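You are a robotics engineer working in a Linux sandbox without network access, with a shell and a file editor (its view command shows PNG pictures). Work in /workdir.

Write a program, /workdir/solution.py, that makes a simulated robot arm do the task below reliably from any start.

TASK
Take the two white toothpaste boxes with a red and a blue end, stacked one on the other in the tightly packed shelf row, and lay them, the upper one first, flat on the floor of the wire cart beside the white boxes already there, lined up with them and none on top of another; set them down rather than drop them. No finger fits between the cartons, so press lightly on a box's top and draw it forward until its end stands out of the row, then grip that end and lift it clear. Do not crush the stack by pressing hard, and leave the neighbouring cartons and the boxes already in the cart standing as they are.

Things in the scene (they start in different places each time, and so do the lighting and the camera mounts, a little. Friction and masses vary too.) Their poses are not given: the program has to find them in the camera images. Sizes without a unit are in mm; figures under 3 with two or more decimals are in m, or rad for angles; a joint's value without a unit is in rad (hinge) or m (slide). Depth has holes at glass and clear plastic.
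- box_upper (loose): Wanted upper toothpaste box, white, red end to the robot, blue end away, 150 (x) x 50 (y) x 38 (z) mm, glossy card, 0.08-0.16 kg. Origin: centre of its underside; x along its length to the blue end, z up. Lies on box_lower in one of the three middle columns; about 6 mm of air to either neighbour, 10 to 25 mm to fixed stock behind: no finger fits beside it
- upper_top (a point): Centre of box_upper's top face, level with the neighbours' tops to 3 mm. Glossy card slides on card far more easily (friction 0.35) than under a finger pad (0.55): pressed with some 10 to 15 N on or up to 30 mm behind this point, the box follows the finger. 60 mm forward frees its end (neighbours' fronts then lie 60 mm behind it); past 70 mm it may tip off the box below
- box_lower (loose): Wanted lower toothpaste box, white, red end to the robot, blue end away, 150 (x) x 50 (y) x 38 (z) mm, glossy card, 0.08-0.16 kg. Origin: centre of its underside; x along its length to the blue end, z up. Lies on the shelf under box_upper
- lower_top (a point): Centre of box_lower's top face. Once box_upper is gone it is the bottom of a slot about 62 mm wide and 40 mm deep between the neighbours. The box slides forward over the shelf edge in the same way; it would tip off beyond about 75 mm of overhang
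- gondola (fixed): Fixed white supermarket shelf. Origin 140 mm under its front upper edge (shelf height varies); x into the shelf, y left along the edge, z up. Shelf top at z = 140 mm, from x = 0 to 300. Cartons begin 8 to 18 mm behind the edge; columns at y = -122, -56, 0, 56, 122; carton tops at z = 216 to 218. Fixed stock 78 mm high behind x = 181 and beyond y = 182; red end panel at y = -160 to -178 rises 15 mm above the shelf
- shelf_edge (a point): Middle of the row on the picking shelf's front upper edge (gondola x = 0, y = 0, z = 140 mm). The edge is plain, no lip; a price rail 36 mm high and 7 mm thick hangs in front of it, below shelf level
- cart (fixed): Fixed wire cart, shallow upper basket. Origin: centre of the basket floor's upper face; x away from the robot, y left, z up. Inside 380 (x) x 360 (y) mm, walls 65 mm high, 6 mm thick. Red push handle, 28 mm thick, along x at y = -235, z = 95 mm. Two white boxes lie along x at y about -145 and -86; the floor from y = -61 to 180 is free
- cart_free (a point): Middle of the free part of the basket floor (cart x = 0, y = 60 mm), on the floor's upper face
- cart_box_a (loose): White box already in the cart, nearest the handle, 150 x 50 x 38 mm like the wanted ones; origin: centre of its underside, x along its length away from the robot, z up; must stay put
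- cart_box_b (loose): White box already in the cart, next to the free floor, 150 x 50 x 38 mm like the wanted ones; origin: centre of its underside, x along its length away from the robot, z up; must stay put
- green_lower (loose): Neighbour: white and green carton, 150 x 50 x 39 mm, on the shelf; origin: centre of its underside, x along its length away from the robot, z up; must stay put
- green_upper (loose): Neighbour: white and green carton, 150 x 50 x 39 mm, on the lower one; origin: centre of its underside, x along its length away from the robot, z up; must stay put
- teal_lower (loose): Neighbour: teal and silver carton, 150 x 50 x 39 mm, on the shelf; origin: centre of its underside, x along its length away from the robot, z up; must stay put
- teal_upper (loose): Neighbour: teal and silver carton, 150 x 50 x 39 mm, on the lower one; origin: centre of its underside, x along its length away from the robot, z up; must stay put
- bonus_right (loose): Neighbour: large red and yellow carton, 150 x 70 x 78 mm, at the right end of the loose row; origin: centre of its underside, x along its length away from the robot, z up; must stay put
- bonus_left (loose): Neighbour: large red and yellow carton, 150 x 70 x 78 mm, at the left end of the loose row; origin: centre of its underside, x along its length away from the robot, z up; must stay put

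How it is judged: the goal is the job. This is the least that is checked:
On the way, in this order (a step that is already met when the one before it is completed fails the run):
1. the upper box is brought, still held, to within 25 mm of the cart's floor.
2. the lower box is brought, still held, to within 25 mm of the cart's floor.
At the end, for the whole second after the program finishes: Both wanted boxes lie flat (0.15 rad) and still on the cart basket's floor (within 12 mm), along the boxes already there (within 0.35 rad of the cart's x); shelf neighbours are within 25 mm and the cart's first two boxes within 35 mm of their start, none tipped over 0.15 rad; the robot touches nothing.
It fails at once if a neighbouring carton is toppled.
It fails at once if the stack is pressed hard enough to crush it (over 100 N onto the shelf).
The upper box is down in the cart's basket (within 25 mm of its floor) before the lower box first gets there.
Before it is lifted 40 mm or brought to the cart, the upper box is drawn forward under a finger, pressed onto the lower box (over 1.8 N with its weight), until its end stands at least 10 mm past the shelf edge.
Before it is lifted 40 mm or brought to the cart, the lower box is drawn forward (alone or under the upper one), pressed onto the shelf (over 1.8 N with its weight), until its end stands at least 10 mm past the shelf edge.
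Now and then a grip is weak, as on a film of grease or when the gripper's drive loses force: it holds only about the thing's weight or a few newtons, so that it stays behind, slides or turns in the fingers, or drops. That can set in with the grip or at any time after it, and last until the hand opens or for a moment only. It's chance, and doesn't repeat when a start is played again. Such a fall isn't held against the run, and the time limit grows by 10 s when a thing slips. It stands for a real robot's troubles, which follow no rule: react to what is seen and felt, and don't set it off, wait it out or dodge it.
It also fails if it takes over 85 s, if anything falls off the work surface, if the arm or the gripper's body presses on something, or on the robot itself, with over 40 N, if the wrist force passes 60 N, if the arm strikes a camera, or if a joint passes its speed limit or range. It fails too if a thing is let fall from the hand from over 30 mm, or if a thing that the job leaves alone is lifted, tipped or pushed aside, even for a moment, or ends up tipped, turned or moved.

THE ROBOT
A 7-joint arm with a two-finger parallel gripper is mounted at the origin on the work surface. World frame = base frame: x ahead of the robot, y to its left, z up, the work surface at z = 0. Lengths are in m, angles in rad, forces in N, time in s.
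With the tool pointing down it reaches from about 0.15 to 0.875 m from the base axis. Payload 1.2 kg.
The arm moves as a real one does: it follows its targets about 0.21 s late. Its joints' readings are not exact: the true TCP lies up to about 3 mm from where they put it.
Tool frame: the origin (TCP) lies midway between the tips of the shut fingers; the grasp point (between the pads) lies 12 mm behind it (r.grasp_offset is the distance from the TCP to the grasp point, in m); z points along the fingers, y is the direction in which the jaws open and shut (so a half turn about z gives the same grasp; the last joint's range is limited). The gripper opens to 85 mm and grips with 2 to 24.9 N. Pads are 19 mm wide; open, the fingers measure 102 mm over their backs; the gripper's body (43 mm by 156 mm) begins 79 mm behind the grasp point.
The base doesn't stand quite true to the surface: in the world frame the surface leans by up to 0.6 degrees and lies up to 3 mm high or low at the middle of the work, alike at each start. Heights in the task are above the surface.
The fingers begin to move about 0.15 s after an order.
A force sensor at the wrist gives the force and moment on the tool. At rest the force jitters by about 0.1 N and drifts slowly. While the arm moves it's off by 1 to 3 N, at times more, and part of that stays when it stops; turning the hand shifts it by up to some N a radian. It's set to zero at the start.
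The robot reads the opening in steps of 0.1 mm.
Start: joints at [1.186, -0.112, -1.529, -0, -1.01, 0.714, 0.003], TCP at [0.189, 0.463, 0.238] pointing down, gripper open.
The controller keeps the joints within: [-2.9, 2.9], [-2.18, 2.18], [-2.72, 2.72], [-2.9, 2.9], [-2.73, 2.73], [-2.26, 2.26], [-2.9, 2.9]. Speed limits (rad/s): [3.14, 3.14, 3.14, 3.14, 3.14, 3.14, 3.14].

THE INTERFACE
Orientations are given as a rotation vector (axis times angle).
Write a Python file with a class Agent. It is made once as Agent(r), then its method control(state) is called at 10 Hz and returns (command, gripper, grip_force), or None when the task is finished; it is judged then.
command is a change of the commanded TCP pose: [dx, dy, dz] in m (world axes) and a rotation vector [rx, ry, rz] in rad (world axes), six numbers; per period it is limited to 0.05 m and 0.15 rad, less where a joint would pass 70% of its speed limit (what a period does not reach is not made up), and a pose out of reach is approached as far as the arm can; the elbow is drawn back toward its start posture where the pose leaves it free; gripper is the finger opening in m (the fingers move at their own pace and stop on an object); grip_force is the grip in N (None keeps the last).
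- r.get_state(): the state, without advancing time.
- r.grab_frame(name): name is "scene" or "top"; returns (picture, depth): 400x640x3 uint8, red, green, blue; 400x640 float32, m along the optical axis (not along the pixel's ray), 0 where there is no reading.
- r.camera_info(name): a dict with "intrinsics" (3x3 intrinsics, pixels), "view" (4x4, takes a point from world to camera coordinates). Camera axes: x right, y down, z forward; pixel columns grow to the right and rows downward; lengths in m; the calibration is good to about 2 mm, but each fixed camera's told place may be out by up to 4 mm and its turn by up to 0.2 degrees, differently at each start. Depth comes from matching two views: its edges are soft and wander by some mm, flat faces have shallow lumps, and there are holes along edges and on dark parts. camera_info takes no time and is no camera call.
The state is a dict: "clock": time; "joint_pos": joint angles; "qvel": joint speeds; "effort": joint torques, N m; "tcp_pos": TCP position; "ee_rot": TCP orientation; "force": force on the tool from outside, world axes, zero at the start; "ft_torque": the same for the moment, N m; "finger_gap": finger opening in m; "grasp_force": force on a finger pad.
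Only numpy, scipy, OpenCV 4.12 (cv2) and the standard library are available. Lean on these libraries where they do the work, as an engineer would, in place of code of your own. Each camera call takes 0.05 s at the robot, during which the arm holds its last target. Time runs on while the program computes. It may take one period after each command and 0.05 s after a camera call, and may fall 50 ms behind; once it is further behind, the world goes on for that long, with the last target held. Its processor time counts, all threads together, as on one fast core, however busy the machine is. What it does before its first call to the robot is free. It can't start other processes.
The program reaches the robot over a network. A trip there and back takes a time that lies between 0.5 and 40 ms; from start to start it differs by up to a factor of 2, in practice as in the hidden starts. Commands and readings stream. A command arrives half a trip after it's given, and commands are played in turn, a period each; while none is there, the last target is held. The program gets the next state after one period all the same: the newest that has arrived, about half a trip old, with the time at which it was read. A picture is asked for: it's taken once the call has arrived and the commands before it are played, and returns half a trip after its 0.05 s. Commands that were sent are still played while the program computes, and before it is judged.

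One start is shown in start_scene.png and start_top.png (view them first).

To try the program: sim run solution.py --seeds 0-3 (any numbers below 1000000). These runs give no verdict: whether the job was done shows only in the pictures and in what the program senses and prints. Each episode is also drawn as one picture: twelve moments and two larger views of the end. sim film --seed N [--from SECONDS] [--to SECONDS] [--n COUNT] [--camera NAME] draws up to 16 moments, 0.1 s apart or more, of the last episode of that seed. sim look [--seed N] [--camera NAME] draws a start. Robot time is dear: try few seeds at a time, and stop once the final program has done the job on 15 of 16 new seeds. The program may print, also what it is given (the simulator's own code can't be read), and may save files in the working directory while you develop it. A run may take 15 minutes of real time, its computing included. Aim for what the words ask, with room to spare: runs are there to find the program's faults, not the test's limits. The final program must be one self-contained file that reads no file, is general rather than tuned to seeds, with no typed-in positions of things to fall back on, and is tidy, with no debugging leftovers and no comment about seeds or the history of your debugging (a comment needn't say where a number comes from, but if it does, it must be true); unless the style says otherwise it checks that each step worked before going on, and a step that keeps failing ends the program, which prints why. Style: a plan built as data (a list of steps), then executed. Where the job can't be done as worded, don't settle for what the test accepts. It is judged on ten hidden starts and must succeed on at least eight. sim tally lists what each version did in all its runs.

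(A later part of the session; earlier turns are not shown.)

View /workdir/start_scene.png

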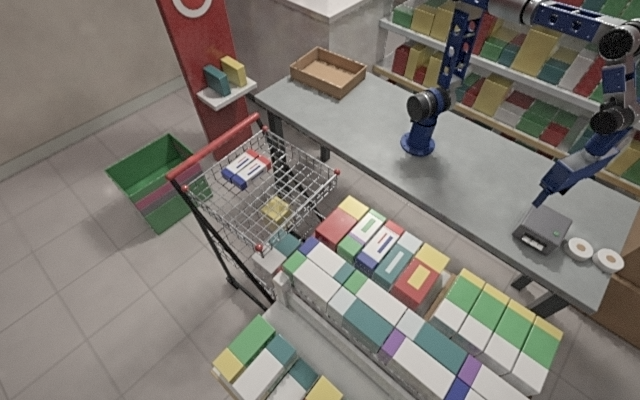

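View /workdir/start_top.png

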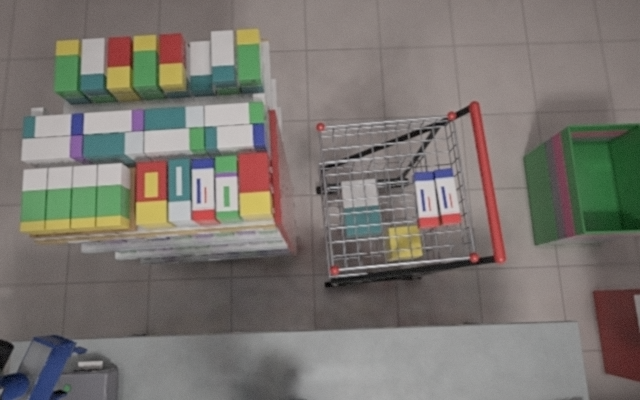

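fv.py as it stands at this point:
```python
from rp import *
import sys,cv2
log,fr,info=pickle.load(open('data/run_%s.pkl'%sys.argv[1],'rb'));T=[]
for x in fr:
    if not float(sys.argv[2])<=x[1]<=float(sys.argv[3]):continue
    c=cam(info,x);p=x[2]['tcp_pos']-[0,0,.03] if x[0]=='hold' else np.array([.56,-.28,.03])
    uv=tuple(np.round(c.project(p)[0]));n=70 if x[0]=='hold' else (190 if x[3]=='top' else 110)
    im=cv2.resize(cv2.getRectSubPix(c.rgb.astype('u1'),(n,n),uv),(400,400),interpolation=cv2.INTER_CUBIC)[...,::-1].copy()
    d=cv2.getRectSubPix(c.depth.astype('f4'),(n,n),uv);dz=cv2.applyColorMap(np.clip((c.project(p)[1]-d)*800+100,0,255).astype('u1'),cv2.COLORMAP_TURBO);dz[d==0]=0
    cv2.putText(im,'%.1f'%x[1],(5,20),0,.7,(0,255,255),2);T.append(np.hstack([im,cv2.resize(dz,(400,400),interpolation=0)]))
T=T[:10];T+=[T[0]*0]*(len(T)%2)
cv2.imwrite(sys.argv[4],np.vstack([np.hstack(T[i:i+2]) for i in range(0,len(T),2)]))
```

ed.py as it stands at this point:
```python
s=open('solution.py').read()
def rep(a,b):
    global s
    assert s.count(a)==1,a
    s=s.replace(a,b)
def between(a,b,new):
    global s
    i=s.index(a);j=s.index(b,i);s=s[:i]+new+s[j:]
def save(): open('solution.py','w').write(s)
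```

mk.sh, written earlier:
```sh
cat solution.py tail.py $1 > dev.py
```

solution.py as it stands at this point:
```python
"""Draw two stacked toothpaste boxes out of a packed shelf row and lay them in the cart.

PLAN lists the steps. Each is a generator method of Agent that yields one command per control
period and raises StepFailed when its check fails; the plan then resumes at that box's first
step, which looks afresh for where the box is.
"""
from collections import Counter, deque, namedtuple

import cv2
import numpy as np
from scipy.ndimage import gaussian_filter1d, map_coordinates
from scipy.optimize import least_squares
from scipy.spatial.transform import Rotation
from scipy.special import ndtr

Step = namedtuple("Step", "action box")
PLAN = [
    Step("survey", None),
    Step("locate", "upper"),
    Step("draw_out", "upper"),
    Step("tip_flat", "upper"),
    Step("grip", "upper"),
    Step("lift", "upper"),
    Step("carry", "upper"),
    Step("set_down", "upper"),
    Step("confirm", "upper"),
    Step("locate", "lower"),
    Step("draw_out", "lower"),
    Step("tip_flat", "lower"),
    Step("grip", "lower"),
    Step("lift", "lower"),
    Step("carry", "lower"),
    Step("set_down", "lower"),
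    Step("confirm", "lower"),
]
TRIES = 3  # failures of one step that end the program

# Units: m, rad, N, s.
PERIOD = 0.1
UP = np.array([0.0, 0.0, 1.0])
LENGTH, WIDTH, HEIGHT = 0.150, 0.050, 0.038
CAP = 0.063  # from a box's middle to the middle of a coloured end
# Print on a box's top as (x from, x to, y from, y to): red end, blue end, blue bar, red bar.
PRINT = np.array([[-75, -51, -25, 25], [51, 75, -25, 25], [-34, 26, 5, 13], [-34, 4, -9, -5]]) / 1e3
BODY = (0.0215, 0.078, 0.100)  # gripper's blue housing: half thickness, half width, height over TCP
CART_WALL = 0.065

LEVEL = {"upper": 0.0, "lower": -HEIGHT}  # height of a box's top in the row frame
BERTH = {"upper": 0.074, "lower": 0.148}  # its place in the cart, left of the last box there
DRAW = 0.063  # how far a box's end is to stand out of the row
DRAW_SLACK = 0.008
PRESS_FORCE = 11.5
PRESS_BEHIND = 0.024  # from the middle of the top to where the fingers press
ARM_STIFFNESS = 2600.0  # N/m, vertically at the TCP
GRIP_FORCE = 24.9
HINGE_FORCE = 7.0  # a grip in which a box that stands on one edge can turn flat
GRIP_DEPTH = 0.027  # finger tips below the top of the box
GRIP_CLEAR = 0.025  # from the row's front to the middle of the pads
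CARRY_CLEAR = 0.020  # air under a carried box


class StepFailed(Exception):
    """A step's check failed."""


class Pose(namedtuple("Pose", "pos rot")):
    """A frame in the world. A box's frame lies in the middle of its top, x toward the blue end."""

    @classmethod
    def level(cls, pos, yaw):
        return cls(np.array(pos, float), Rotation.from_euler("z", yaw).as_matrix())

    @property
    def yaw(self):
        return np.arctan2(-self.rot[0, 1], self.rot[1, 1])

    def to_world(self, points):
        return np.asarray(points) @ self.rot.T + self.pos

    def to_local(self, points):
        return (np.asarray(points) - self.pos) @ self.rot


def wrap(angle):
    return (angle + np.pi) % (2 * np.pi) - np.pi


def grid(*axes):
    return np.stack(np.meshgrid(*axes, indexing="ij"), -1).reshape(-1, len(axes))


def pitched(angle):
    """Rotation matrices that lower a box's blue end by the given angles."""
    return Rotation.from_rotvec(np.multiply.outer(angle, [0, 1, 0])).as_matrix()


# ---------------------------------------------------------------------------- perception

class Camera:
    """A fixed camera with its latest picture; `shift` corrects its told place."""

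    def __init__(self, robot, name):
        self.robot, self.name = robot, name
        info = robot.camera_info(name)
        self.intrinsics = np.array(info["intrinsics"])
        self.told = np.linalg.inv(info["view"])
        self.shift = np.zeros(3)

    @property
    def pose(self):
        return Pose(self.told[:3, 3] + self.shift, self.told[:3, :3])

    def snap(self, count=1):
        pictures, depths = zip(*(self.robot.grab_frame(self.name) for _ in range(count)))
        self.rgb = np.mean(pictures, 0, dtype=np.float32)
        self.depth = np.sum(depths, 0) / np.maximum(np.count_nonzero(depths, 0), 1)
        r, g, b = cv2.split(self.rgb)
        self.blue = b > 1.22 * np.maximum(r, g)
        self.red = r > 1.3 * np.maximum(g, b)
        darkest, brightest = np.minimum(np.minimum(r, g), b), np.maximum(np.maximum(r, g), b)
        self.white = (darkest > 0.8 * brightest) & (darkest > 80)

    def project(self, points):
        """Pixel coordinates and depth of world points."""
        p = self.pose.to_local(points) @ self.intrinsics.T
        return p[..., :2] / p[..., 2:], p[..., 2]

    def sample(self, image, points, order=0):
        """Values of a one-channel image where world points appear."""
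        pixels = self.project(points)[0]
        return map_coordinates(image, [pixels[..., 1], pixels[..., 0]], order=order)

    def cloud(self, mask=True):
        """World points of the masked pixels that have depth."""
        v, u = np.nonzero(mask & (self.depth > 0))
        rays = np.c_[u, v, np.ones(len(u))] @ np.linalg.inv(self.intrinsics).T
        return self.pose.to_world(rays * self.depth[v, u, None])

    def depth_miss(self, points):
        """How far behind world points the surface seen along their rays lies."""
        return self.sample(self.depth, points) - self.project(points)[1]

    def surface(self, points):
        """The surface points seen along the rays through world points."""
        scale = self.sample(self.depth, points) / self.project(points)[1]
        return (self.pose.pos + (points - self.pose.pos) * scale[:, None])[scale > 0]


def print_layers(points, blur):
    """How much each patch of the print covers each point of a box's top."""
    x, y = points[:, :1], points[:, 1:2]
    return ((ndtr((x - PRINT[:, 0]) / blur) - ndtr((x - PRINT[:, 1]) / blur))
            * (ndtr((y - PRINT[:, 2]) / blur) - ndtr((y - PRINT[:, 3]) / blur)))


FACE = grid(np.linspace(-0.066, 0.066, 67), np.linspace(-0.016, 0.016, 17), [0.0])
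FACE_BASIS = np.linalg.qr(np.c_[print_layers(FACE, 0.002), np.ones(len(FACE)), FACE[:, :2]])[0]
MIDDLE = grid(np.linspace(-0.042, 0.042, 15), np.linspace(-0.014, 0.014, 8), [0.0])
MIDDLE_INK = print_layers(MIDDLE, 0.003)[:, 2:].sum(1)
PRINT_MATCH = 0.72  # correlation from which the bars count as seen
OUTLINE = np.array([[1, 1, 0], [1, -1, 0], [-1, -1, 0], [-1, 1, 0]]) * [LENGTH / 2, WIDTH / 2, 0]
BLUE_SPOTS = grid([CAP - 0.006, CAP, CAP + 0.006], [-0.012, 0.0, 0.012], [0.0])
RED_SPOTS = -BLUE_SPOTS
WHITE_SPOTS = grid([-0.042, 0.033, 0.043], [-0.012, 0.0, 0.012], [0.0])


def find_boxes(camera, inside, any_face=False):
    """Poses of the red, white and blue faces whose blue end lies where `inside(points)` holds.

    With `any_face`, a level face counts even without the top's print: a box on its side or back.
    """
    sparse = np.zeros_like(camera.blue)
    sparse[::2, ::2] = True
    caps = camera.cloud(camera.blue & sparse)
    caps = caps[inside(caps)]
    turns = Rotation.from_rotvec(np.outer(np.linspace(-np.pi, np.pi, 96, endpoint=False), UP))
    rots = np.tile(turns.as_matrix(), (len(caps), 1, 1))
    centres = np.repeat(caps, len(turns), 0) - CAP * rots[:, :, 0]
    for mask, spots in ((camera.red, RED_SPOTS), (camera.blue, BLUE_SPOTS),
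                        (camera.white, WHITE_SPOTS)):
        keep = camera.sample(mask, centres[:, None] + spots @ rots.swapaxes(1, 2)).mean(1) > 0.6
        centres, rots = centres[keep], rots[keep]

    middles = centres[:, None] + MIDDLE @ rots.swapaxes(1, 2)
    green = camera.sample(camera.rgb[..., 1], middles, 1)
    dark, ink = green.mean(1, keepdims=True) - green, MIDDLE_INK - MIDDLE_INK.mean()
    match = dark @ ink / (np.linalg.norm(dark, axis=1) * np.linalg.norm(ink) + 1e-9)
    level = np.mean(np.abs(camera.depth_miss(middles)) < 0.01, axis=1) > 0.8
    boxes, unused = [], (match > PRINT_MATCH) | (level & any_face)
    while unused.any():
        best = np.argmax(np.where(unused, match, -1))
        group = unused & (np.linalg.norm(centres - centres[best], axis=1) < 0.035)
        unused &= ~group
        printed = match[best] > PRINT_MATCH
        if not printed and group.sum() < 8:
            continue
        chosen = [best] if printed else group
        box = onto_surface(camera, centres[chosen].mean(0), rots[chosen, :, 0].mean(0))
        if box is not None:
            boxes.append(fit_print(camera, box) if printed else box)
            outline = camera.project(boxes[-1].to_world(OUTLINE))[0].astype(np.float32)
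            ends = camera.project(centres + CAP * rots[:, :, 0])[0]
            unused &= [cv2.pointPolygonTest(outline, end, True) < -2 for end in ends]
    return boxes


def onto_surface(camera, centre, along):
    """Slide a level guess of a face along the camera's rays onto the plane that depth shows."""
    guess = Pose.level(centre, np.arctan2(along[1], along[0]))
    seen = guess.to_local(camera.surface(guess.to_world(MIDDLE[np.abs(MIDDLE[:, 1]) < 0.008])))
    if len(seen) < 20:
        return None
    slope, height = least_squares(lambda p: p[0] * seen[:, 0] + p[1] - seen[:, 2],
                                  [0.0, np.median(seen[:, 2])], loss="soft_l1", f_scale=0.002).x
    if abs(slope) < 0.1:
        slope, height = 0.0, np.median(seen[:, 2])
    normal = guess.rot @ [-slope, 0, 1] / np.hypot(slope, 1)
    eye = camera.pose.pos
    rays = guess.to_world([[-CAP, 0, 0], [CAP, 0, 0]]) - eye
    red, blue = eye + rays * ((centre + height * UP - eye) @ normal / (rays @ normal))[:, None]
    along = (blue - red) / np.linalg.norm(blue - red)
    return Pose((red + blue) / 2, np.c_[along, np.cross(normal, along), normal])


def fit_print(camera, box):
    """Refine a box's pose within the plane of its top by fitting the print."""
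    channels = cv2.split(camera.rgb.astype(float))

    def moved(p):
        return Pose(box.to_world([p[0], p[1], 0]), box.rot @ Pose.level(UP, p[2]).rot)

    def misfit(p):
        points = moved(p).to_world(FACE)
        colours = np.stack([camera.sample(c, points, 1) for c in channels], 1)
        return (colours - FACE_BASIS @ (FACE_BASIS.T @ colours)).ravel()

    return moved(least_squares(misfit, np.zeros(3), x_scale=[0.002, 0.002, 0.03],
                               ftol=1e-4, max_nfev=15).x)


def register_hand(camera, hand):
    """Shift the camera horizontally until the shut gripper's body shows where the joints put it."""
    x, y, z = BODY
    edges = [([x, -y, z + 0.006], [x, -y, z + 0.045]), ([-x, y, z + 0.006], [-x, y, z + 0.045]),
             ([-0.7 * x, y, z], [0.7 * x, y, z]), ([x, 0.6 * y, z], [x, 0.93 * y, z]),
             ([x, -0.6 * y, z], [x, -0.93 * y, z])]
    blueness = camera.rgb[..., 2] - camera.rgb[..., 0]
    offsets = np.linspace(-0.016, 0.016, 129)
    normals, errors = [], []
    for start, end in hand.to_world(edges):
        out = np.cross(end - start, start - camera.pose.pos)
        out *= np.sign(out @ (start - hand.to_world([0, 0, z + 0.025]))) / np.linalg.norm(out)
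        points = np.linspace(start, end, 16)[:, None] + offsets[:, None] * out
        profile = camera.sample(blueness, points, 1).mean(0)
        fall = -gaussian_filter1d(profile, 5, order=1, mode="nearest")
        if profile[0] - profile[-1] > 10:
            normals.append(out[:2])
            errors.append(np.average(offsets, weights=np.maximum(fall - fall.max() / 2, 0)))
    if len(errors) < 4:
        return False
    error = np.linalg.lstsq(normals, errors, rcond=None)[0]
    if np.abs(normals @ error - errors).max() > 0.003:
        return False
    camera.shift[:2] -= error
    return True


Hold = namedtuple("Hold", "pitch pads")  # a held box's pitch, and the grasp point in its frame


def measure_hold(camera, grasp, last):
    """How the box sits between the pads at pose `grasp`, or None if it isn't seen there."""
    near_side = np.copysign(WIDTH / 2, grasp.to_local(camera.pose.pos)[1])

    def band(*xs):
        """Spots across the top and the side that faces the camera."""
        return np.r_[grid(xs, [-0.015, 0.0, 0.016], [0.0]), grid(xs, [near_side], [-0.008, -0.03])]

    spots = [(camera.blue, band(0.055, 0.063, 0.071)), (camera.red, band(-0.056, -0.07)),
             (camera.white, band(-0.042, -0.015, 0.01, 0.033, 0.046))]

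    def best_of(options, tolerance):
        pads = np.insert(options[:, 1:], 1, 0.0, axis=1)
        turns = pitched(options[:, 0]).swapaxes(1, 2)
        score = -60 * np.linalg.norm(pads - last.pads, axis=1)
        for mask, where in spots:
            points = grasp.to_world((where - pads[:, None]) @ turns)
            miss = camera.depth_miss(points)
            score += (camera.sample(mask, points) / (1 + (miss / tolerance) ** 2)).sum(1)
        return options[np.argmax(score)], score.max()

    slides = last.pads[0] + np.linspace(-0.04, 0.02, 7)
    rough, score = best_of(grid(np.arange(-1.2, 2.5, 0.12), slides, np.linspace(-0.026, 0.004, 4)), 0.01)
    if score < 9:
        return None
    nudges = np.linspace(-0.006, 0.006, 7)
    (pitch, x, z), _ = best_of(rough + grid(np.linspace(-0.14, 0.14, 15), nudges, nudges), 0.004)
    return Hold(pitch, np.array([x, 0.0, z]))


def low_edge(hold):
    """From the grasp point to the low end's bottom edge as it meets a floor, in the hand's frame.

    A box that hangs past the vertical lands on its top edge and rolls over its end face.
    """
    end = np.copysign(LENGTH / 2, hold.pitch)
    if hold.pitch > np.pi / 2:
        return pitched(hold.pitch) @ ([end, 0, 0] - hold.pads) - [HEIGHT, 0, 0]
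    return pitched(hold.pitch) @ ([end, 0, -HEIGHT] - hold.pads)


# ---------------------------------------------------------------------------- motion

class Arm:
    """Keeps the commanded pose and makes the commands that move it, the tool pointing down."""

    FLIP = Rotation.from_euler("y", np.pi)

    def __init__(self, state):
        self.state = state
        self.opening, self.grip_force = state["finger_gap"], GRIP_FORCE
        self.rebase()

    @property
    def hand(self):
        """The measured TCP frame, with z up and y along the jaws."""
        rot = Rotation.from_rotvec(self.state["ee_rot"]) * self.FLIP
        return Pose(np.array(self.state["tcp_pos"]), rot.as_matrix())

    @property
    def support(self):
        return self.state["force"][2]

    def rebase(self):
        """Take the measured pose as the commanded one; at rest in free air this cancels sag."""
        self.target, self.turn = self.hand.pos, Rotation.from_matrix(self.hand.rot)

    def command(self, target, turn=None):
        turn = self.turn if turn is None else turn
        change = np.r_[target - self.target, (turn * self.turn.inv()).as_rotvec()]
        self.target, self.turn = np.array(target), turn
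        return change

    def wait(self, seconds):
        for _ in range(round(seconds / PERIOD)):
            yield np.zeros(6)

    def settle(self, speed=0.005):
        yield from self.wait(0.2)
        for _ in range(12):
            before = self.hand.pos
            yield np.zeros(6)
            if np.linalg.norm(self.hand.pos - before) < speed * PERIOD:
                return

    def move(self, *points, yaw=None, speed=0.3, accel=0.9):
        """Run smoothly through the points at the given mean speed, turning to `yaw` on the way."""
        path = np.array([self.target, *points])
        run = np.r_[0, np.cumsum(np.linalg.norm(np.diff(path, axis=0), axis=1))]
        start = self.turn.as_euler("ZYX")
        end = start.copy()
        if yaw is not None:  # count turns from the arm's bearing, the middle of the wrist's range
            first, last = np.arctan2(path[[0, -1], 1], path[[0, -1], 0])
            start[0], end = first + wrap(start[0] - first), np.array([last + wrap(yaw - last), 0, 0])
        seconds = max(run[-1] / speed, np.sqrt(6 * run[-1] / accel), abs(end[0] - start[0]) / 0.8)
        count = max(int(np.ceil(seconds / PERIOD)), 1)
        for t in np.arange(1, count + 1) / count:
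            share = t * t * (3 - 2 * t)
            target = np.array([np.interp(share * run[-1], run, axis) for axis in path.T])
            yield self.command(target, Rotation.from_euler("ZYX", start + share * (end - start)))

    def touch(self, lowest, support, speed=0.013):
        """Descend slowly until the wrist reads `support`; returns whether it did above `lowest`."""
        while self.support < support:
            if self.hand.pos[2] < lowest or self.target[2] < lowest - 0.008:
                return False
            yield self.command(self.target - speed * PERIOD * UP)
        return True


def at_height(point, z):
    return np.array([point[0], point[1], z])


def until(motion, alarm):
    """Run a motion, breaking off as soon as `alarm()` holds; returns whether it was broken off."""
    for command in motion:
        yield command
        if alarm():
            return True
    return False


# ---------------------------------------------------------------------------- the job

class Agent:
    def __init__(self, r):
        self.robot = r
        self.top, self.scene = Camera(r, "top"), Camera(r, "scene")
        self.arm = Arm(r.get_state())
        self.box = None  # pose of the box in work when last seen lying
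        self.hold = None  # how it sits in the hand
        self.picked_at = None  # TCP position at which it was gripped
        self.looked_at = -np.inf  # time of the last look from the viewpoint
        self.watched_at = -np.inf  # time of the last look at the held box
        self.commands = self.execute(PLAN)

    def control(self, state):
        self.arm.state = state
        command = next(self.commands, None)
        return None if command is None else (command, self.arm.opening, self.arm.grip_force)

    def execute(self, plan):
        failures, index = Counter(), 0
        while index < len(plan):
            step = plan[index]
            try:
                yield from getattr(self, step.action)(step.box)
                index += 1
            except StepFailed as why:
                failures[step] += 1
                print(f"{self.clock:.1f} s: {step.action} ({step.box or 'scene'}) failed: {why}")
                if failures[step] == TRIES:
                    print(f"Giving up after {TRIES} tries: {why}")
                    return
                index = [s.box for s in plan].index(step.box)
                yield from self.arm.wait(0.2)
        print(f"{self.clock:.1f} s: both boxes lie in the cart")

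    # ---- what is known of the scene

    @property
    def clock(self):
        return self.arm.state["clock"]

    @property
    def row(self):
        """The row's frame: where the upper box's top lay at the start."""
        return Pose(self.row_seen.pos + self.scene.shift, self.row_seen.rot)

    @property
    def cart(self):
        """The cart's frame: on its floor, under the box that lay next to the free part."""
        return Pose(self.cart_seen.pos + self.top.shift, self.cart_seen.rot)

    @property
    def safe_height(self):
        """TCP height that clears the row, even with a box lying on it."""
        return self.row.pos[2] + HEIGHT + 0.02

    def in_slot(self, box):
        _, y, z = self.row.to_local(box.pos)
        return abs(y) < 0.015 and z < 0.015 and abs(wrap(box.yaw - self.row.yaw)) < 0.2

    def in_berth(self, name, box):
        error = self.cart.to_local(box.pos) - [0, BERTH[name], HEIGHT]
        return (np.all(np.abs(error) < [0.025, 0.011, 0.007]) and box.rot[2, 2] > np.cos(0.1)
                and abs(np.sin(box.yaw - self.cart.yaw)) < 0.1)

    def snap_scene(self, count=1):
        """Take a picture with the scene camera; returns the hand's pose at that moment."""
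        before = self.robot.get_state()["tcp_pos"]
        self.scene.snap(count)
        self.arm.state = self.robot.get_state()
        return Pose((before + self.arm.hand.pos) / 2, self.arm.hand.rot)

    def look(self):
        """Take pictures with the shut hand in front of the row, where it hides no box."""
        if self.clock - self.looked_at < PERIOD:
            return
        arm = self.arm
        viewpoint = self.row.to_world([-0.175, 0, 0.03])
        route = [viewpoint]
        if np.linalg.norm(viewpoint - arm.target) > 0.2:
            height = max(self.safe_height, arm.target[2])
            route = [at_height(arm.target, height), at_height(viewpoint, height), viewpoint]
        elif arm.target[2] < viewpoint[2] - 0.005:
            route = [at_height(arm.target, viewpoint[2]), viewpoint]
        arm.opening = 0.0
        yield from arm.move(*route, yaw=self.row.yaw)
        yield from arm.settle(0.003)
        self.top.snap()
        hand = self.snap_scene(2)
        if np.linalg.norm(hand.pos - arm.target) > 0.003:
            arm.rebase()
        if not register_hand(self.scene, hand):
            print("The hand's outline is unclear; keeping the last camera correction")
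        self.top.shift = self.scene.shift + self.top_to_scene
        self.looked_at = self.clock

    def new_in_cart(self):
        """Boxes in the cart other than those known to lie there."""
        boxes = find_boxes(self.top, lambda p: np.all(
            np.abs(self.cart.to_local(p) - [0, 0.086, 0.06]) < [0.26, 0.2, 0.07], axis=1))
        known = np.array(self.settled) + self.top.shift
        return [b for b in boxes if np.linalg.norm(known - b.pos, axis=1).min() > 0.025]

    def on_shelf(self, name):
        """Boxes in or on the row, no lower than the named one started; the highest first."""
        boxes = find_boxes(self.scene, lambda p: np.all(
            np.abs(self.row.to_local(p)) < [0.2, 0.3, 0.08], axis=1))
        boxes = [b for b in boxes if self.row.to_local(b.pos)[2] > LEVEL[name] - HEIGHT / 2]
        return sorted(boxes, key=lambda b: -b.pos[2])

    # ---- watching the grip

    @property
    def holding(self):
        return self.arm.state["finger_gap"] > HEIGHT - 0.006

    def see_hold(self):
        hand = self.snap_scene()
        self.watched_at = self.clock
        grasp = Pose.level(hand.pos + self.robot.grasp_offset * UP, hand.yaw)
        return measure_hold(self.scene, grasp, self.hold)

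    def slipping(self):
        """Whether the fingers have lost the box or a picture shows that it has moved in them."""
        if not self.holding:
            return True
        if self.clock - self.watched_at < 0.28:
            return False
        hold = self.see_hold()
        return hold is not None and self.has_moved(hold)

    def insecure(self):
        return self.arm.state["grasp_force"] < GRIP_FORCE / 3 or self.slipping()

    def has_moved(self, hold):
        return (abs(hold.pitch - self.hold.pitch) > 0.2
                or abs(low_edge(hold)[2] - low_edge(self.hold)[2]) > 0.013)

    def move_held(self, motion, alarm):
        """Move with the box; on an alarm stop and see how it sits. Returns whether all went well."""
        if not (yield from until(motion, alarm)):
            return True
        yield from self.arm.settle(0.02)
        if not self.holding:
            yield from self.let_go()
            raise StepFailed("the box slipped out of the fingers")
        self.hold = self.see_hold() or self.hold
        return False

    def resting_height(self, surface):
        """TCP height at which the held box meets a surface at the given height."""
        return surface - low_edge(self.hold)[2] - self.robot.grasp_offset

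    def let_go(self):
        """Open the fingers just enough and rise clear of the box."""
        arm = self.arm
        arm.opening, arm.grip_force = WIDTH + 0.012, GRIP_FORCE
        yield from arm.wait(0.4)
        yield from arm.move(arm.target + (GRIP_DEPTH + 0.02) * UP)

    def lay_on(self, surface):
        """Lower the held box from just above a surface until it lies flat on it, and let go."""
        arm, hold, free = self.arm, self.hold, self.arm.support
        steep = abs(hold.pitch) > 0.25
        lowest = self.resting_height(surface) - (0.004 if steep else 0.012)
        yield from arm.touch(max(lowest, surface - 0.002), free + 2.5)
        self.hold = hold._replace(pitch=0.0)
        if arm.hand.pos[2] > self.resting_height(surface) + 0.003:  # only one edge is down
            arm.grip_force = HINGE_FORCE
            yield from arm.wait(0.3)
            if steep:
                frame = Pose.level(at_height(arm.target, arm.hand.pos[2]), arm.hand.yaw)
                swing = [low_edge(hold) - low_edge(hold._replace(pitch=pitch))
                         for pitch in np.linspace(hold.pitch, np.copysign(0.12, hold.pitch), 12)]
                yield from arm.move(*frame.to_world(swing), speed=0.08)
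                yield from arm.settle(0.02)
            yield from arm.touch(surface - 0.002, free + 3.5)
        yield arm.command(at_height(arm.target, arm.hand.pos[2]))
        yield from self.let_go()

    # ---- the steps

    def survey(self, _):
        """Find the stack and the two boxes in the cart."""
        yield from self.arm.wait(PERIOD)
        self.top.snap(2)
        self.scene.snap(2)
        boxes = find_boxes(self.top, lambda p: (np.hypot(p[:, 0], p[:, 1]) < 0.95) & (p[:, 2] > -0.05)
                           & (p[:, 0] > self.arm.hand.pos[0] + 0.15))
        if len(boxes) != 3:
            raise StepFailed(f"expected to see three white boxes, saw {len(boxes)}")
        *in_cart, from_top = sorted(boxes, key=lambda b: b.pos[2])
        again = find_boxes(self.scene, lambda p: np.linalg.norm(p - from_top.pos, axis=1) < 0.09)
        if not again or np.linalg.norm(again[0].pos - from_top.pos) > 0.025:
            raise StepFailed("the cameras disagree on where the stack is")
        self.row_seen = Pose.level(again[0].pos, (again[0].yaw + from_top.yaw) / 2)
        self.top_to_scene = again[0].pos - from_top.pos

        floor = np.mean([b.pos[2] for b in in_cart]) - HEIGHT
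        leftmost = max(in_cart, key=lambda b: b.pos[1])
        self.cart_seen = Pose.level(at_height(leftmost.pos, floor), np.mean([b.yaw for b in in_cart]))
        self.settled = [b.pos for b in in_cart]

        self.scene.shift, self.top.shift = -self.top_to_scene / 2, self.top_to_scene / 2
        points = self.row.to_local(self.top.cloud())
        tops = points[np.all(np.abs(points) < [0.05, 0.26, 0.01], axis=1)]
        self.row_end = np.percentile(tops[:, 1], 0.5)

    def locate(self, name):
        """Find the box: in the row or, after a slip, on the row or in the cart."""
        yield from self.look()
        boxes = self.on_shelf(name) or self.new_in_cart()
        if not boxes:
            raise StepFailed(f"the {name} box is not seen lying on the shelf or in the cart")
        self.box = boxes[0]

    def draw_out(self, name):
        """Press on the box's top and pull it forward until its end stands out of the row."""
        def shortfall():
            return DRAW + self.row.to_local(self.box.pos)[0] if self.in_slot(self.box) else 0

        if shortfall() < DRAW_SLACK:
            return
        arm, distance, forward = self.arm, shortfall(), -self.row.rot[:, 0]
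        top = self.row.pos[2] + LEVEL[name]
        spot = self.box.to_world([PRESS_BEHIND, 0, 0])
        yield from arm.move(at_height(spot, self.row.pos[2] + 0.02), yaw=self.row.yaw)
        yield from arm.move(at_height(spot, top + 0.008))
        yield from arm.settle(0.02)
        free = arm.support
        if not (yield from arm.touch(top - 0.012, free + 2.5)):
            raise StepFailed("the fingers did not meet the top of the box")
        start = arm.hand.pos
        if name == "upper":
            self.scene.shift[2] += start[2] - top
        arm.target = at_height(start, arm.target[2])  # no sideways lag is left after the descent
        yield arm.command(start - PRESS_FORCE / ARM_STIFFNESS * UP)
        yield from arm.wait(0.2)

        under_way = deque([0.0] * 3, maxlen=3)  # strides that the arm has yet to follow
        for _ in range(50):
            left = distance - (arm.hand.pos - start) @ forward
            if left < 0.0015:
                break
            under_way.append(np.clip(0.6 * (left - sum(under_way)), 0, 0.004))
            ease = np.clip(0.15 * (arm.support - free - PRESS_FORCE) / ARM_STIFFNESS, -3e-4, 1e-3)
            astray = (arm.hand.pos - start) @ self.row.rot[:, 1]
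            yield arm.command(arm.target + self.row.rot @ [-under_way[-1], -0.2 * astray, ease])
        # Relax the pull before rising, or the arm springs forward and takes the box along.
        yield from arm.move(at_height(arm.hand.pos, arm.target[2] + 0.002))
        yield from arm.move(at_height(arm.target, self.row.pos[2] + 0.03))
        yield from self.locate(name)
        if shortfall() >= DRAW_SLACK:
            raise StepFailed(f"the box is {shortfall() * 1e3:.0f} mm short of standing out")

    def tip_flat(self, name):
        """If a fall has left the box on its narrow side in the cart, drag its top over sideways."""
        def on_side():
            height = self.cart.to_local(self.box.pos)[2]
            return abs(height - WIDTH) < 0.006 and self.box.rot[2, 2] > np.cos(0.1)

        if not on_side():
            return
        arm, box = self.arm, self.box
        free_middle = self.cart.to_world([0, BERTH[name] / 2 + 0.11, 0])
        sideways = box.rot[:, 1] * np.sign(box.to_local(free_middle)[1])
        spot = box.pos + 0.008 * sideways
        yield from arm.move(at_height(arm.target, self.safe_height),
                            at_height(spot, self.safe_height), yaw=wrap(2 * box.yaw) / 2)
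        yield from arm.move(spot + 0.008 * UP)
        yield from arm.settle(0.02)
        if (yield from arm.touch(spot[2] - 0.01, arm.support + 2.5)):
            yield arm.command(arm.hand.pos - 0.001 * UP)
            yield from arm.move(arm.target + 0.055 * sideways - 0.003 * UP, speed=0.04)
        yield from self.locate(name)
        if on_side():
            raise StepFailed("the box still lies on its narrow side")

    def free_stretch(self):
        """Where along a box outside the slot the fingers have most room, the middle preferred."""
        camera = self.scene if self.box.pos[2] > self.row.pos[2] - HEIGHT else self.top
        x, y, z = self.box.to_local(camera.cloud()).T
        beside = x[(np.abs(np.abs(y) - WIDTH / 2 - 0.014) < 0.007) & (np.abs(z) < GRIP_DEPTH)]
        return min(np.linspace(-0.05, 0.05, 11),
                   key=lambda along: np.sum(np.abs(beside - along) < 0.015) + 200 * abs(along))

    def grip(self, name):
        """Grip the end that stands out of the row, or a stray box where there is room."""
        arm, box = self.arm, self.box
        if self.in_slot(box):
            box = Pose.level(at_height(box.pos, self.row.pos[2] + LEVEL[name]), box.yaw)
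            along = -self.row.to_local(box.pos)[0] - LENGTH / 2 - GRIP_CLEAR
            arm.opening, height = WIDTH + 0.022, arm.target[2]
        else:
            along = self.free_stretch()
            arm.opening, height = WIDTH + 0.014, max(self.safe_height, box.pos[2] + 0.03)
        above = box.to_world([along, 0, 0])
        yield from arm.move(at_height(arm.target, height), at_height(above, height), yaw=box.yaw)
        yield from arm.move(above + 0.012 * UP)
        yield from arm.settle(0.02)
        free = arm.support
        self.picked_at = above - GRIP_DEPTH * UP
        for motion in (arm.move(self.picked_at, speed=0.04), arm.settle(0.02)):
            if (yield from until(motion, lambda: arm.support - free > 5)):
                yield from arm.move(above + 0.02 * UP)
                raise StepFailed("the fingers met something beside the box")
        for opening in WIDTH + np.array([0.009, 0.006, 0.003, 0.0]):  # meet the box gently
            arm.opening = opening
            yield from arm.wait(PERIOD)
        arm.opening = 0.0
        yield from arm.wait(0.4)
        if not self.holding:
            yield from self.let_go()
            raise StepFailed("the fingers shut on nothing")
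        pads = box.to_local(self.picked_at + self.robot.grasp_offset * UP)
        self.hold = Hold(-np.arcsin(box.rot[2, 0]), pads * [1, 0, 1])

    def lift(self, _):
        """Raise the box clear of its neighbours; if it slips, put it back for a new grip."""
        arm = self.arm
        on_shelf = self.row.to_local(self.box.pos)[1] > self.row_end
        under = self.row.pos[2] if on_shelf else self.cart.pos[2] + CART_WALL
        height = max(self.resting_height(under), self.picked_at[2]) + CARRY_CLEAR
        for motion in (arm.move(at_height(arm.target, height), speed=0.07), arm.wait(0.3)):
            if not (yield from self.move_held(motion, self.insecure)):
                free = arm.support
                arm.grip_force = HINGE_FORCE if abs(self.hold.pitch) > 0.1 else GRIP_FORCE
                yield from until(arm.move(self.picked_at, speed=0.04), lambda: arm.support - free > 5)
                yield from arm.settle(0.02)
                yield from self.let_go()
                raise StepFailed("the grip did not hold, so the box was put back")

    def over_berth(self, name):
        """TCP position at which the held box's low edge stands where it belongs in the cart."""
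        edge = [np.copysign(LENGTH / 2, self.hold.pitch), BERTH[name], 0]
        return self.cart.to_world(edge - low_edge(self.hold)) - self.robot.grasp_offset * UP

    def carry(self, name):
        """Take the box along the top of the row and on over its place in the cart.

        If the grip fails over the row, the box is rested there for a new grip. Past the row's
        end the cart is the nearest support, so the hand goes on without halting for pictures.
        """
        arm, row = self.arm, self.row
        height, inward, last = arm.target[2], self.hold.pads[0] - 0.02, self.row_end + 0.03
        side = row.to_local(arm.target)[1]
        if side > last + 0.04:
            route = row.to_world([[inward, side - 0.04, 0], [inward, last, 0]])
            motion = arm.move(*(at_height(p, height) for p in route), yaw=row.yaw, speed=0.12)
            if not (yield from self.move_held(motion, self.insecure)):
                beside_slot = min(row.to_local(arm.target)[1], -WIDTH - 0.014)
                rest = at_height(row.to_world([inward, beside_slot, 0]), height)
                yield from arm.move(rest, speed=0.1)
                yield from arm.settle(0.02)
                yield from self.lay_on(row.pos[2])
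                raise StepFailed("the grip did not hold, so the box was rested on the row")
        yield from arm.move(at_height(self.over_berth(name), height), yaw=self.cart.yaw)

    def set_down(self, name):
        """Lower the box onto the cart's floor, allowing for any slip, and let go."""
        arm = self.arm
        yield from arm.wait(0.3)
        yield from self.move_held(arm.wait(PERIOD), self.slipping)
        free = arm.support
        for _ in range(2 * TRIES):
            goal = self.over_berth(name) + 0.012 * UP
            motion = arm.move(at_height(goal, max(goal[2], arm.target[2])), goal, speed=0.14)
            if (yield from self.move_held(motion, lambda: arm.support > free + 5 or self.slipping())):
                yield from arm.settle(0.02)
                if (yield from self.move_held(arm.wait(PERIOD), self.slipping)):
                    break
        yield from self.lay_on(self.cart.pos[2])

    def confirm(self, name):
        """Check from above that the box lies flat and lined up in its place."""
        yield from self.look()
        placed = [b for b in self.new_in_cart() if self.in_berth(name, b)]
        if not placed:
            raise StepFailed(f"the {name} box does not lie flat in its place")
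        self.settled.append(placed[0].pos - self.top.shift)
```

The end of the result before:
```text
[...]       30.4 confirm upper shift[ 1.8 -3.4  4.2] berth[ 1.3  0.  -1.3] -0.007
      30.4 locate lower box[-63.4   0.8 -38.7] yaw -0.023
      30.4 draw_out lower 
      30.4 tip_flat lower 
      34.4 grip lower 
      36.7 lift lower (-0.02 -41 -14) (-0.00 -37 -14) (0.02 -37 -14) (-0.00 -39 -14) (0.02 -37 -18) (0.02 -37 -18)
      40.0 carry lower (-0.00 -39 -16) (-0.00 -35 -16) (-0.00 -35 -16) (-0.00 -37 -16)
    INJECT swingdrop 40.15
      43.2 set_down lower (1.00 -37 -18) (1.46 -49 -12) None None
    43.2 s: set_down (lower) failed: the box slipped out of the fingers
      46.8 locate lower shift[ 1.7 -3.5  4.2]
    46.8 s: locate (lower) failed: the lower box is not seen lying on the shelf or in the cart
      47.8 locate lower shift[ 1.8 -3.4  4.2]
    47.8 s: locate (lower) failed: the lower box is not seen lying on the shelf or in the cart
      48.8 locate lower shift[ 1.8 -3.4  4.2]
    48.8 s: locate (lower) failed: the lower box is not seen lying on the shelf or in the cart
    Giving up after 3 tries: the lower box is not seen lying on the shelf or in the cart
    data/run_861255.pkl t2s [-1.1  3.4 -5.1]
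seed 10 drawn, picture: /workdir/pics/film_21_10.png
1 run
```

```bash
cd /workdir; python3 fv.py 861255 46 47 b.png
```

View /workdir/b.png

View /workdir/pics/film_20_9.png

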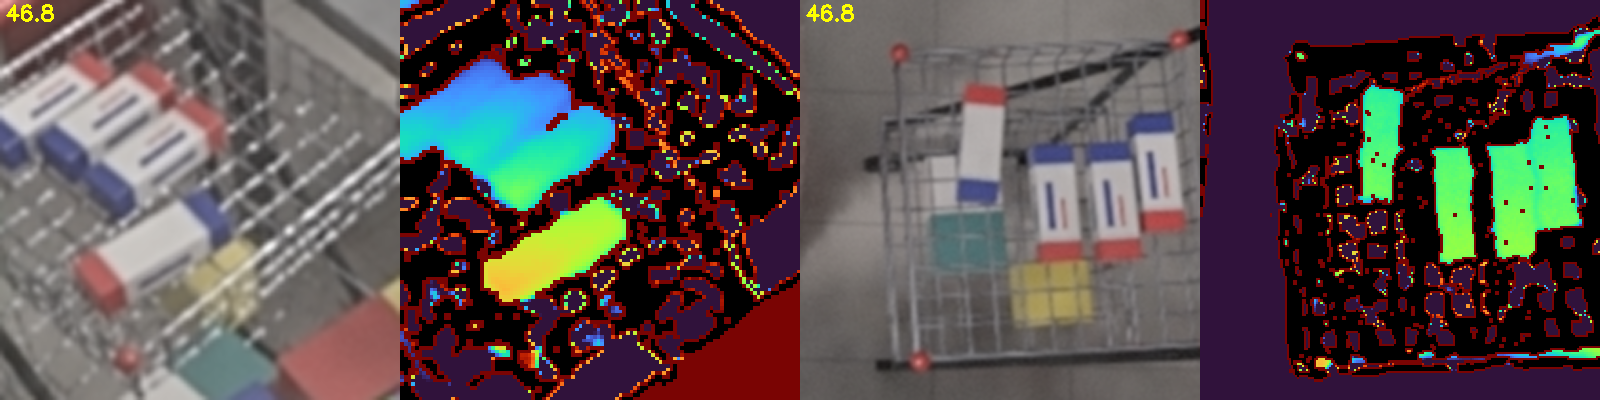

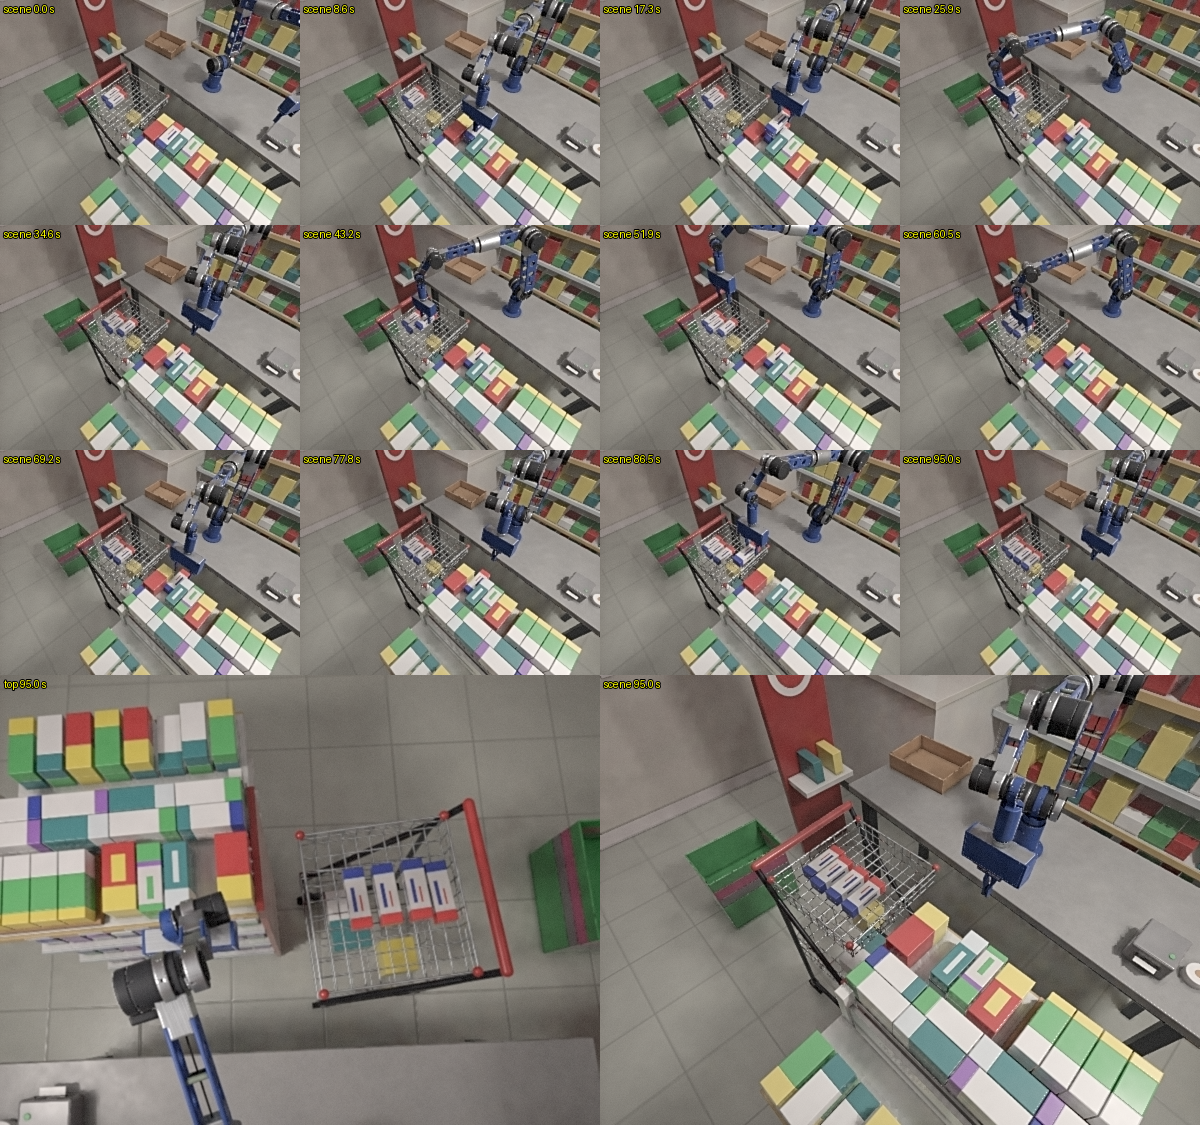

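```bash
cd /workdir; python3 - <<'E'
from ed import *
rep("< [0.26, 0.2, 0.07], axis=1))","< [0.26, 0.2, 0.07], axis=1), any_face=True)")
rep("[0.025, 0.011, 0.007]","[0.04, 0.011, 0.007]")
rep('''.index(step.box)
                yield from self.arm.wait(0.2)
''','''.index(step.box)
''')
rep('''        if not boxes:
''','''        if not boxes:
            self.looked_at = -np.inf
''')
rep('''        hold = self.see_hold()
        return hold is not None and self.has_moved(hold)
''','''        return all(self.has_moved(self.see_hold()) for _ in range(2))
''')
rep("or a picture shows that it","or two pictures show that it")
rep('''        return (abs(hold.pitch - self.hold.pitch) > 0.2
                or abs(low_edge(hold)[2] - low_edge(self.hold)[2]) > 0.013)''','''        return hold is not None and (abs(hold.pitch - self.hold.pitch) > 0.2
                                     or abs(low_edge(hold)[2] - low_edge(self.hold)[2]) > 0.013)''')
rep('''    def insecure(self):
''','''    def insecure(self):
        """Whether the grip has lost most of its force or the box is slipping."""
''')
save()
E
cat inj.py > f.py; cat >> f.py <<'E'
FAULTS=[]
_C=Agent
class Agent(_C):
    def confirm(s,name):
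        yield from super().confirm(name)
        if name=='upper':
            arm=s.arm;b=s.on_shelf('lower')[0];spot=b.to_world([.01,0,0]);top=s.row.pos[2]-HEIGHT
            yield from arm.move(at_height(spot,s.row.pos[2]+.02));yield from arm.move(at_height(spot,top+.008));yield from arm.settle(.02)
            yield from arm.touch(top-.01,arm.support+2.5)
            yield from arm.move(arm.target+s.row.rot[:,0]*.068,speed=.04);yield from arm.settle(.02)
            yield from arm.move(arm.hand.pos);yield from arm.move(arm.target+.06*UP)
E
sh mk.sh f.py; sim run dev.py --seeds 0 | uniq | cut -c1-250
(cat inj.py; echo "FAULTS=[('set_down lower',lambda s:s.clock-s.t0>.2,'swingdrop')]")>f.py; sh mk.sh f.py; sim run dev.py --seeds 10-11 | uniq | cut -c1-250
```

```text
seed 0: ran (65.78 s, 0.36 s of it while the program computed)
  peaks (forces smoothed over 0.04 s; joint_speed as a share of its limit): {'wrist_N': 13.79, 'joint_speed': 0.28}
  printed:
      0.1 survey None 
      3.4 locate upper shift[7.4 0.  2. ] box[-0.2 -0.2 -0.5] yaw 0.005
      12.5 locate upper shift[ 5.3 -0.6 -1. ] box[-62.    0.7   0.7] yaw -0.004
      12.5 tip_flat upper 
      16.1 grip upper 
      17.7 lift upper (0.02 -40 -18) (0.04 -40 -18) (0.04 -40 -16) (0.04 -40 -18)
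      20.3 carry upper (0.04 -40 -18) (-0.02 -38 -14) (-0.00 -38 -16)
      25.6 set_down upper (0.06 -38 -18) (0.06 -38 -20) (0.02 -38 -18) (0.02 -40 -16) (0.10 -38 -24) (0.04 -36 -16)
      35.3 confirm upper shift[ 5.4 -0.7 -1. ] berth[ 1.3  1.3 -1.7] -0.011
      37.6 locate lower shift[ 5.5 -0.6 -1. ] box[  6.2   5.5 -36.1] yaw 0.060
      46.8 locate lower shift[ 5.5 -0.6 -1. ] box[-63.2   5.1 -35.9] yaw -0.062
      46.8 tip_flat lower 
      50.7 grip lower 
      53.0 lift lower (-0.00 -37 -16) (0.04 -39 -18) (0.02 -37 -16) (-0.00 -37 -16) (-0.02 -41 -14) (-0.00 -39 -16)
      55.5 carry lower (0.04 -39 -18) (-0.00 -35 -16) (-0.00 -35 -16)
      60.8 set_down lower (-0.00 -37 -14) (-0.00 -41 -18) (-0.02 -39 -16) (-0.04 -41 -14) (0.02 -37 -16) (-0.00 -39 -14)
      64.3 confirm lower shift[ 5.5 -0.5 -1. ] berth[ 2.2  1.7 -3.2] 0.009
    64.3 s: both boxes lie in the cart
    data/run_530095.pkl t2s [-7.8 -1.4 -4.1]
seed 0 drawn, picture: /workdir/pics/film_22_0.png
1 run
seed 10: stopped at 85.00 s: out of time (85.0 s, 0.62 s of it while the program computed)
  peaks (forces smoothed over 0.04 s; joint_speed as a share of its limit): {'wrist_N': 12.6, 'joint_speed': 0.38}
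  printed:
      0.1 survey None 
      3.3 locate upper shift[ 0.4 -3.8  2.5] box[-0.3 -0.2 -0.1] yaw 0.003
      12.2 locate upper shift[ 1.8 -3.4  4.2] box[-62.5   0.7  -0.5] yaw -0.025
      12.2 tip_flat upper 
      15.9 grip upper 
      17.5 lift upper (0.04 -35 -18) (-0.00 -39 -14) (0.02 -37 -16) (0.02 -39 -18)
      20.9 carry upper (-0.00 -37 -16) (-0.00 -39 -16) (-0.00 -37 -16) (-0.00 -39 -16) (-0.00 -37 -16)
      26.3 set_down upper (-0.00 -43 -16) (-0.02 -39 -16) (0.04 -39 -20) (-0.04 -41 -14) (-0.02 -41 -16) (-0.02 -37 -14) (0.06 -41 -20)
      30.4 confirm upper shift[ 1.8 -3.4  4.2] berth[ 1.3  0.  -1.3] -0.007
      30.4 locate lower box[-63.4   0.8 -38.7] yaw -0.023
      30.4 draw_out lower 
      30.4 tip_flat lower 
      34.4 grip lower 
      36.7 lift lower (-0.02 -41 -14) (-0.00 -39 -14) (-0.02 -41 -12) (0.02 -39 -16) (-0.02 -39 -14) (-0.00 -35 -16)
      40.0 carry lower (-0.02 -37 -14) (0.02 -39 -16) (-0.00 -39 -16) (-0.00 -39 -16)
    INJECT swingdrop 40.2583
      43.3 set_down lower (0.34 -35 -16) (0.84 -37 -14) (1.46 -45 -14) None None
    43.3 s: set_down (lower) failed: the box slipped out of the fingers
      46.7 locate lower shift[ 1.6 -3.5  4.2] box[ -11.3 -400.6 -162.9] yaw -2.827
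      46.7 draw_out lower 
      56.4 locate lower shift[ 1.5 -3.5  4.2] box[   8.3 -447.6 -162.7] yaw -2.822
    56.4 s: tip_flat (lower) failed: the box still lies on its narrow side
      56.4 locate lower box[   8.3 -447.6 -162.7] yaw -2.822
      56.4 draw_out lower 
      66.0 locate lower shift[ 1.8 -3.5  4.2] box[   2.5 -425.9 -172.2] yaw -2.822
      73.6 grip lower 
      75.8 lift lower (0.04 -4 -12) (-0.04 -2 -14) (-0.10 2 -18) (0.08 0 -10) (-0.22 0 -24) (-0.02 -2 -14) (-0.02 -2 -16)
      79.6 carry lower 
      83.7 set_down lower (-0.02 -4 -14) (0.02 -8 -18) (0.02 -4 -16) (0.02 -6 -16)
      84.9 confirm lower 
seed 11: ran (63.8 s, 0.48 s of it while the program computed)
  peaks (forces smoothed over 0.04 s; joint_speed as a share of its limit): {'wrist_N': 12.91, 'joint_speed': 0.39}
  printed:
      0.1 survey None 
    The hand's outline is unclear; keeping the last camera correction
      3.1 locate upper shift[-0.6  1.1 -1.3] box[-0.  -0.1 -0. ] yaw -0.005
      11.4 locate upper shift[3.9 1.3 1.2] box[-62.8   0.4  -0.5] yaw -0.015
      11.4 tip_flat upper 
      15.0 grip upper 
      16.5 lift upper (-0.00 -39 -16) (-0.00 -39 -14) (0.02 -37 -16) (0.02 -37 -16)
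      19.1 carry upper (-0.00 -39 -16) (-0.00 -35 -16) (-0.00 -39 -16)
      24.3 set_down upper (-0.02 -43 -16) (-0.02 -43 -16) (-0.04 -41 -16) (0.02 -45 -22) (-0.00 -39 -18) (-0.04 -43 -14) (0.02 -37 -20)
      28.0 confirm upper shift[4.3 1.2 1.2] berth[ 4.2 -0.7 -0.7] -0.005
      28.0 locate lower box[-63.2   0.8 -38.5] yaw -0.007
      28.0 draw_out lower 
      28.0 tip_flat lower 
      32.0 grip lower 
      34.2 lift lower (0.02 -39 -16) (0.02 -37 -14) (-0.00 -41 -14) (0.02 -39 -16) (0.02 -39 -16) (0.02 -39 -18)
      36.8 carry lower (0.02 -35 -16) (0.04 -37 -18) (-0.00 -37 -16)
    INJECT swingdrop 36.975
      39.8 set_down lower (1.18 -37 -18) (1.70 -37 -18) None None
    39.8 s: set_down (lower) failed: the box slipped out of the fingers
      43.0 locate lower shift[4.2 1.3 1.2] box[  -5.5 -325.2 -163. ] yaw -2.410
      43.0 draw_out lower 
      43.0 tip_flat lower 
      50.0 grip lower 
      52.0 lift lower (-0.02 -2 -16) (-0.06 0 -16) (-0.02 2 -14) (-0.04 -2 -14) (-0.02 -2 -14) (-0.00 0 -14)
      55.1 carry lower 
      59.2 set_down lower (-0.00 -12 -16) (0.02 -12 -20) (-0.04 -12 -14) (0.04 -8 -18)
      62.3 confirm lower shift[4.1 1.3 1.2] berth[ 7.8  1.8 -2.1] 0.018
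    62.3 s: both boxes lie in the cart
    data/run_790536.pkl t2s [ 1.3 -2.2  2.7]
seed 10 drawn, picture: /workdir/pics/film_24_10.png
seed 11 drawn, picture: /workdir/pics/film_24_11.png
2 run
```

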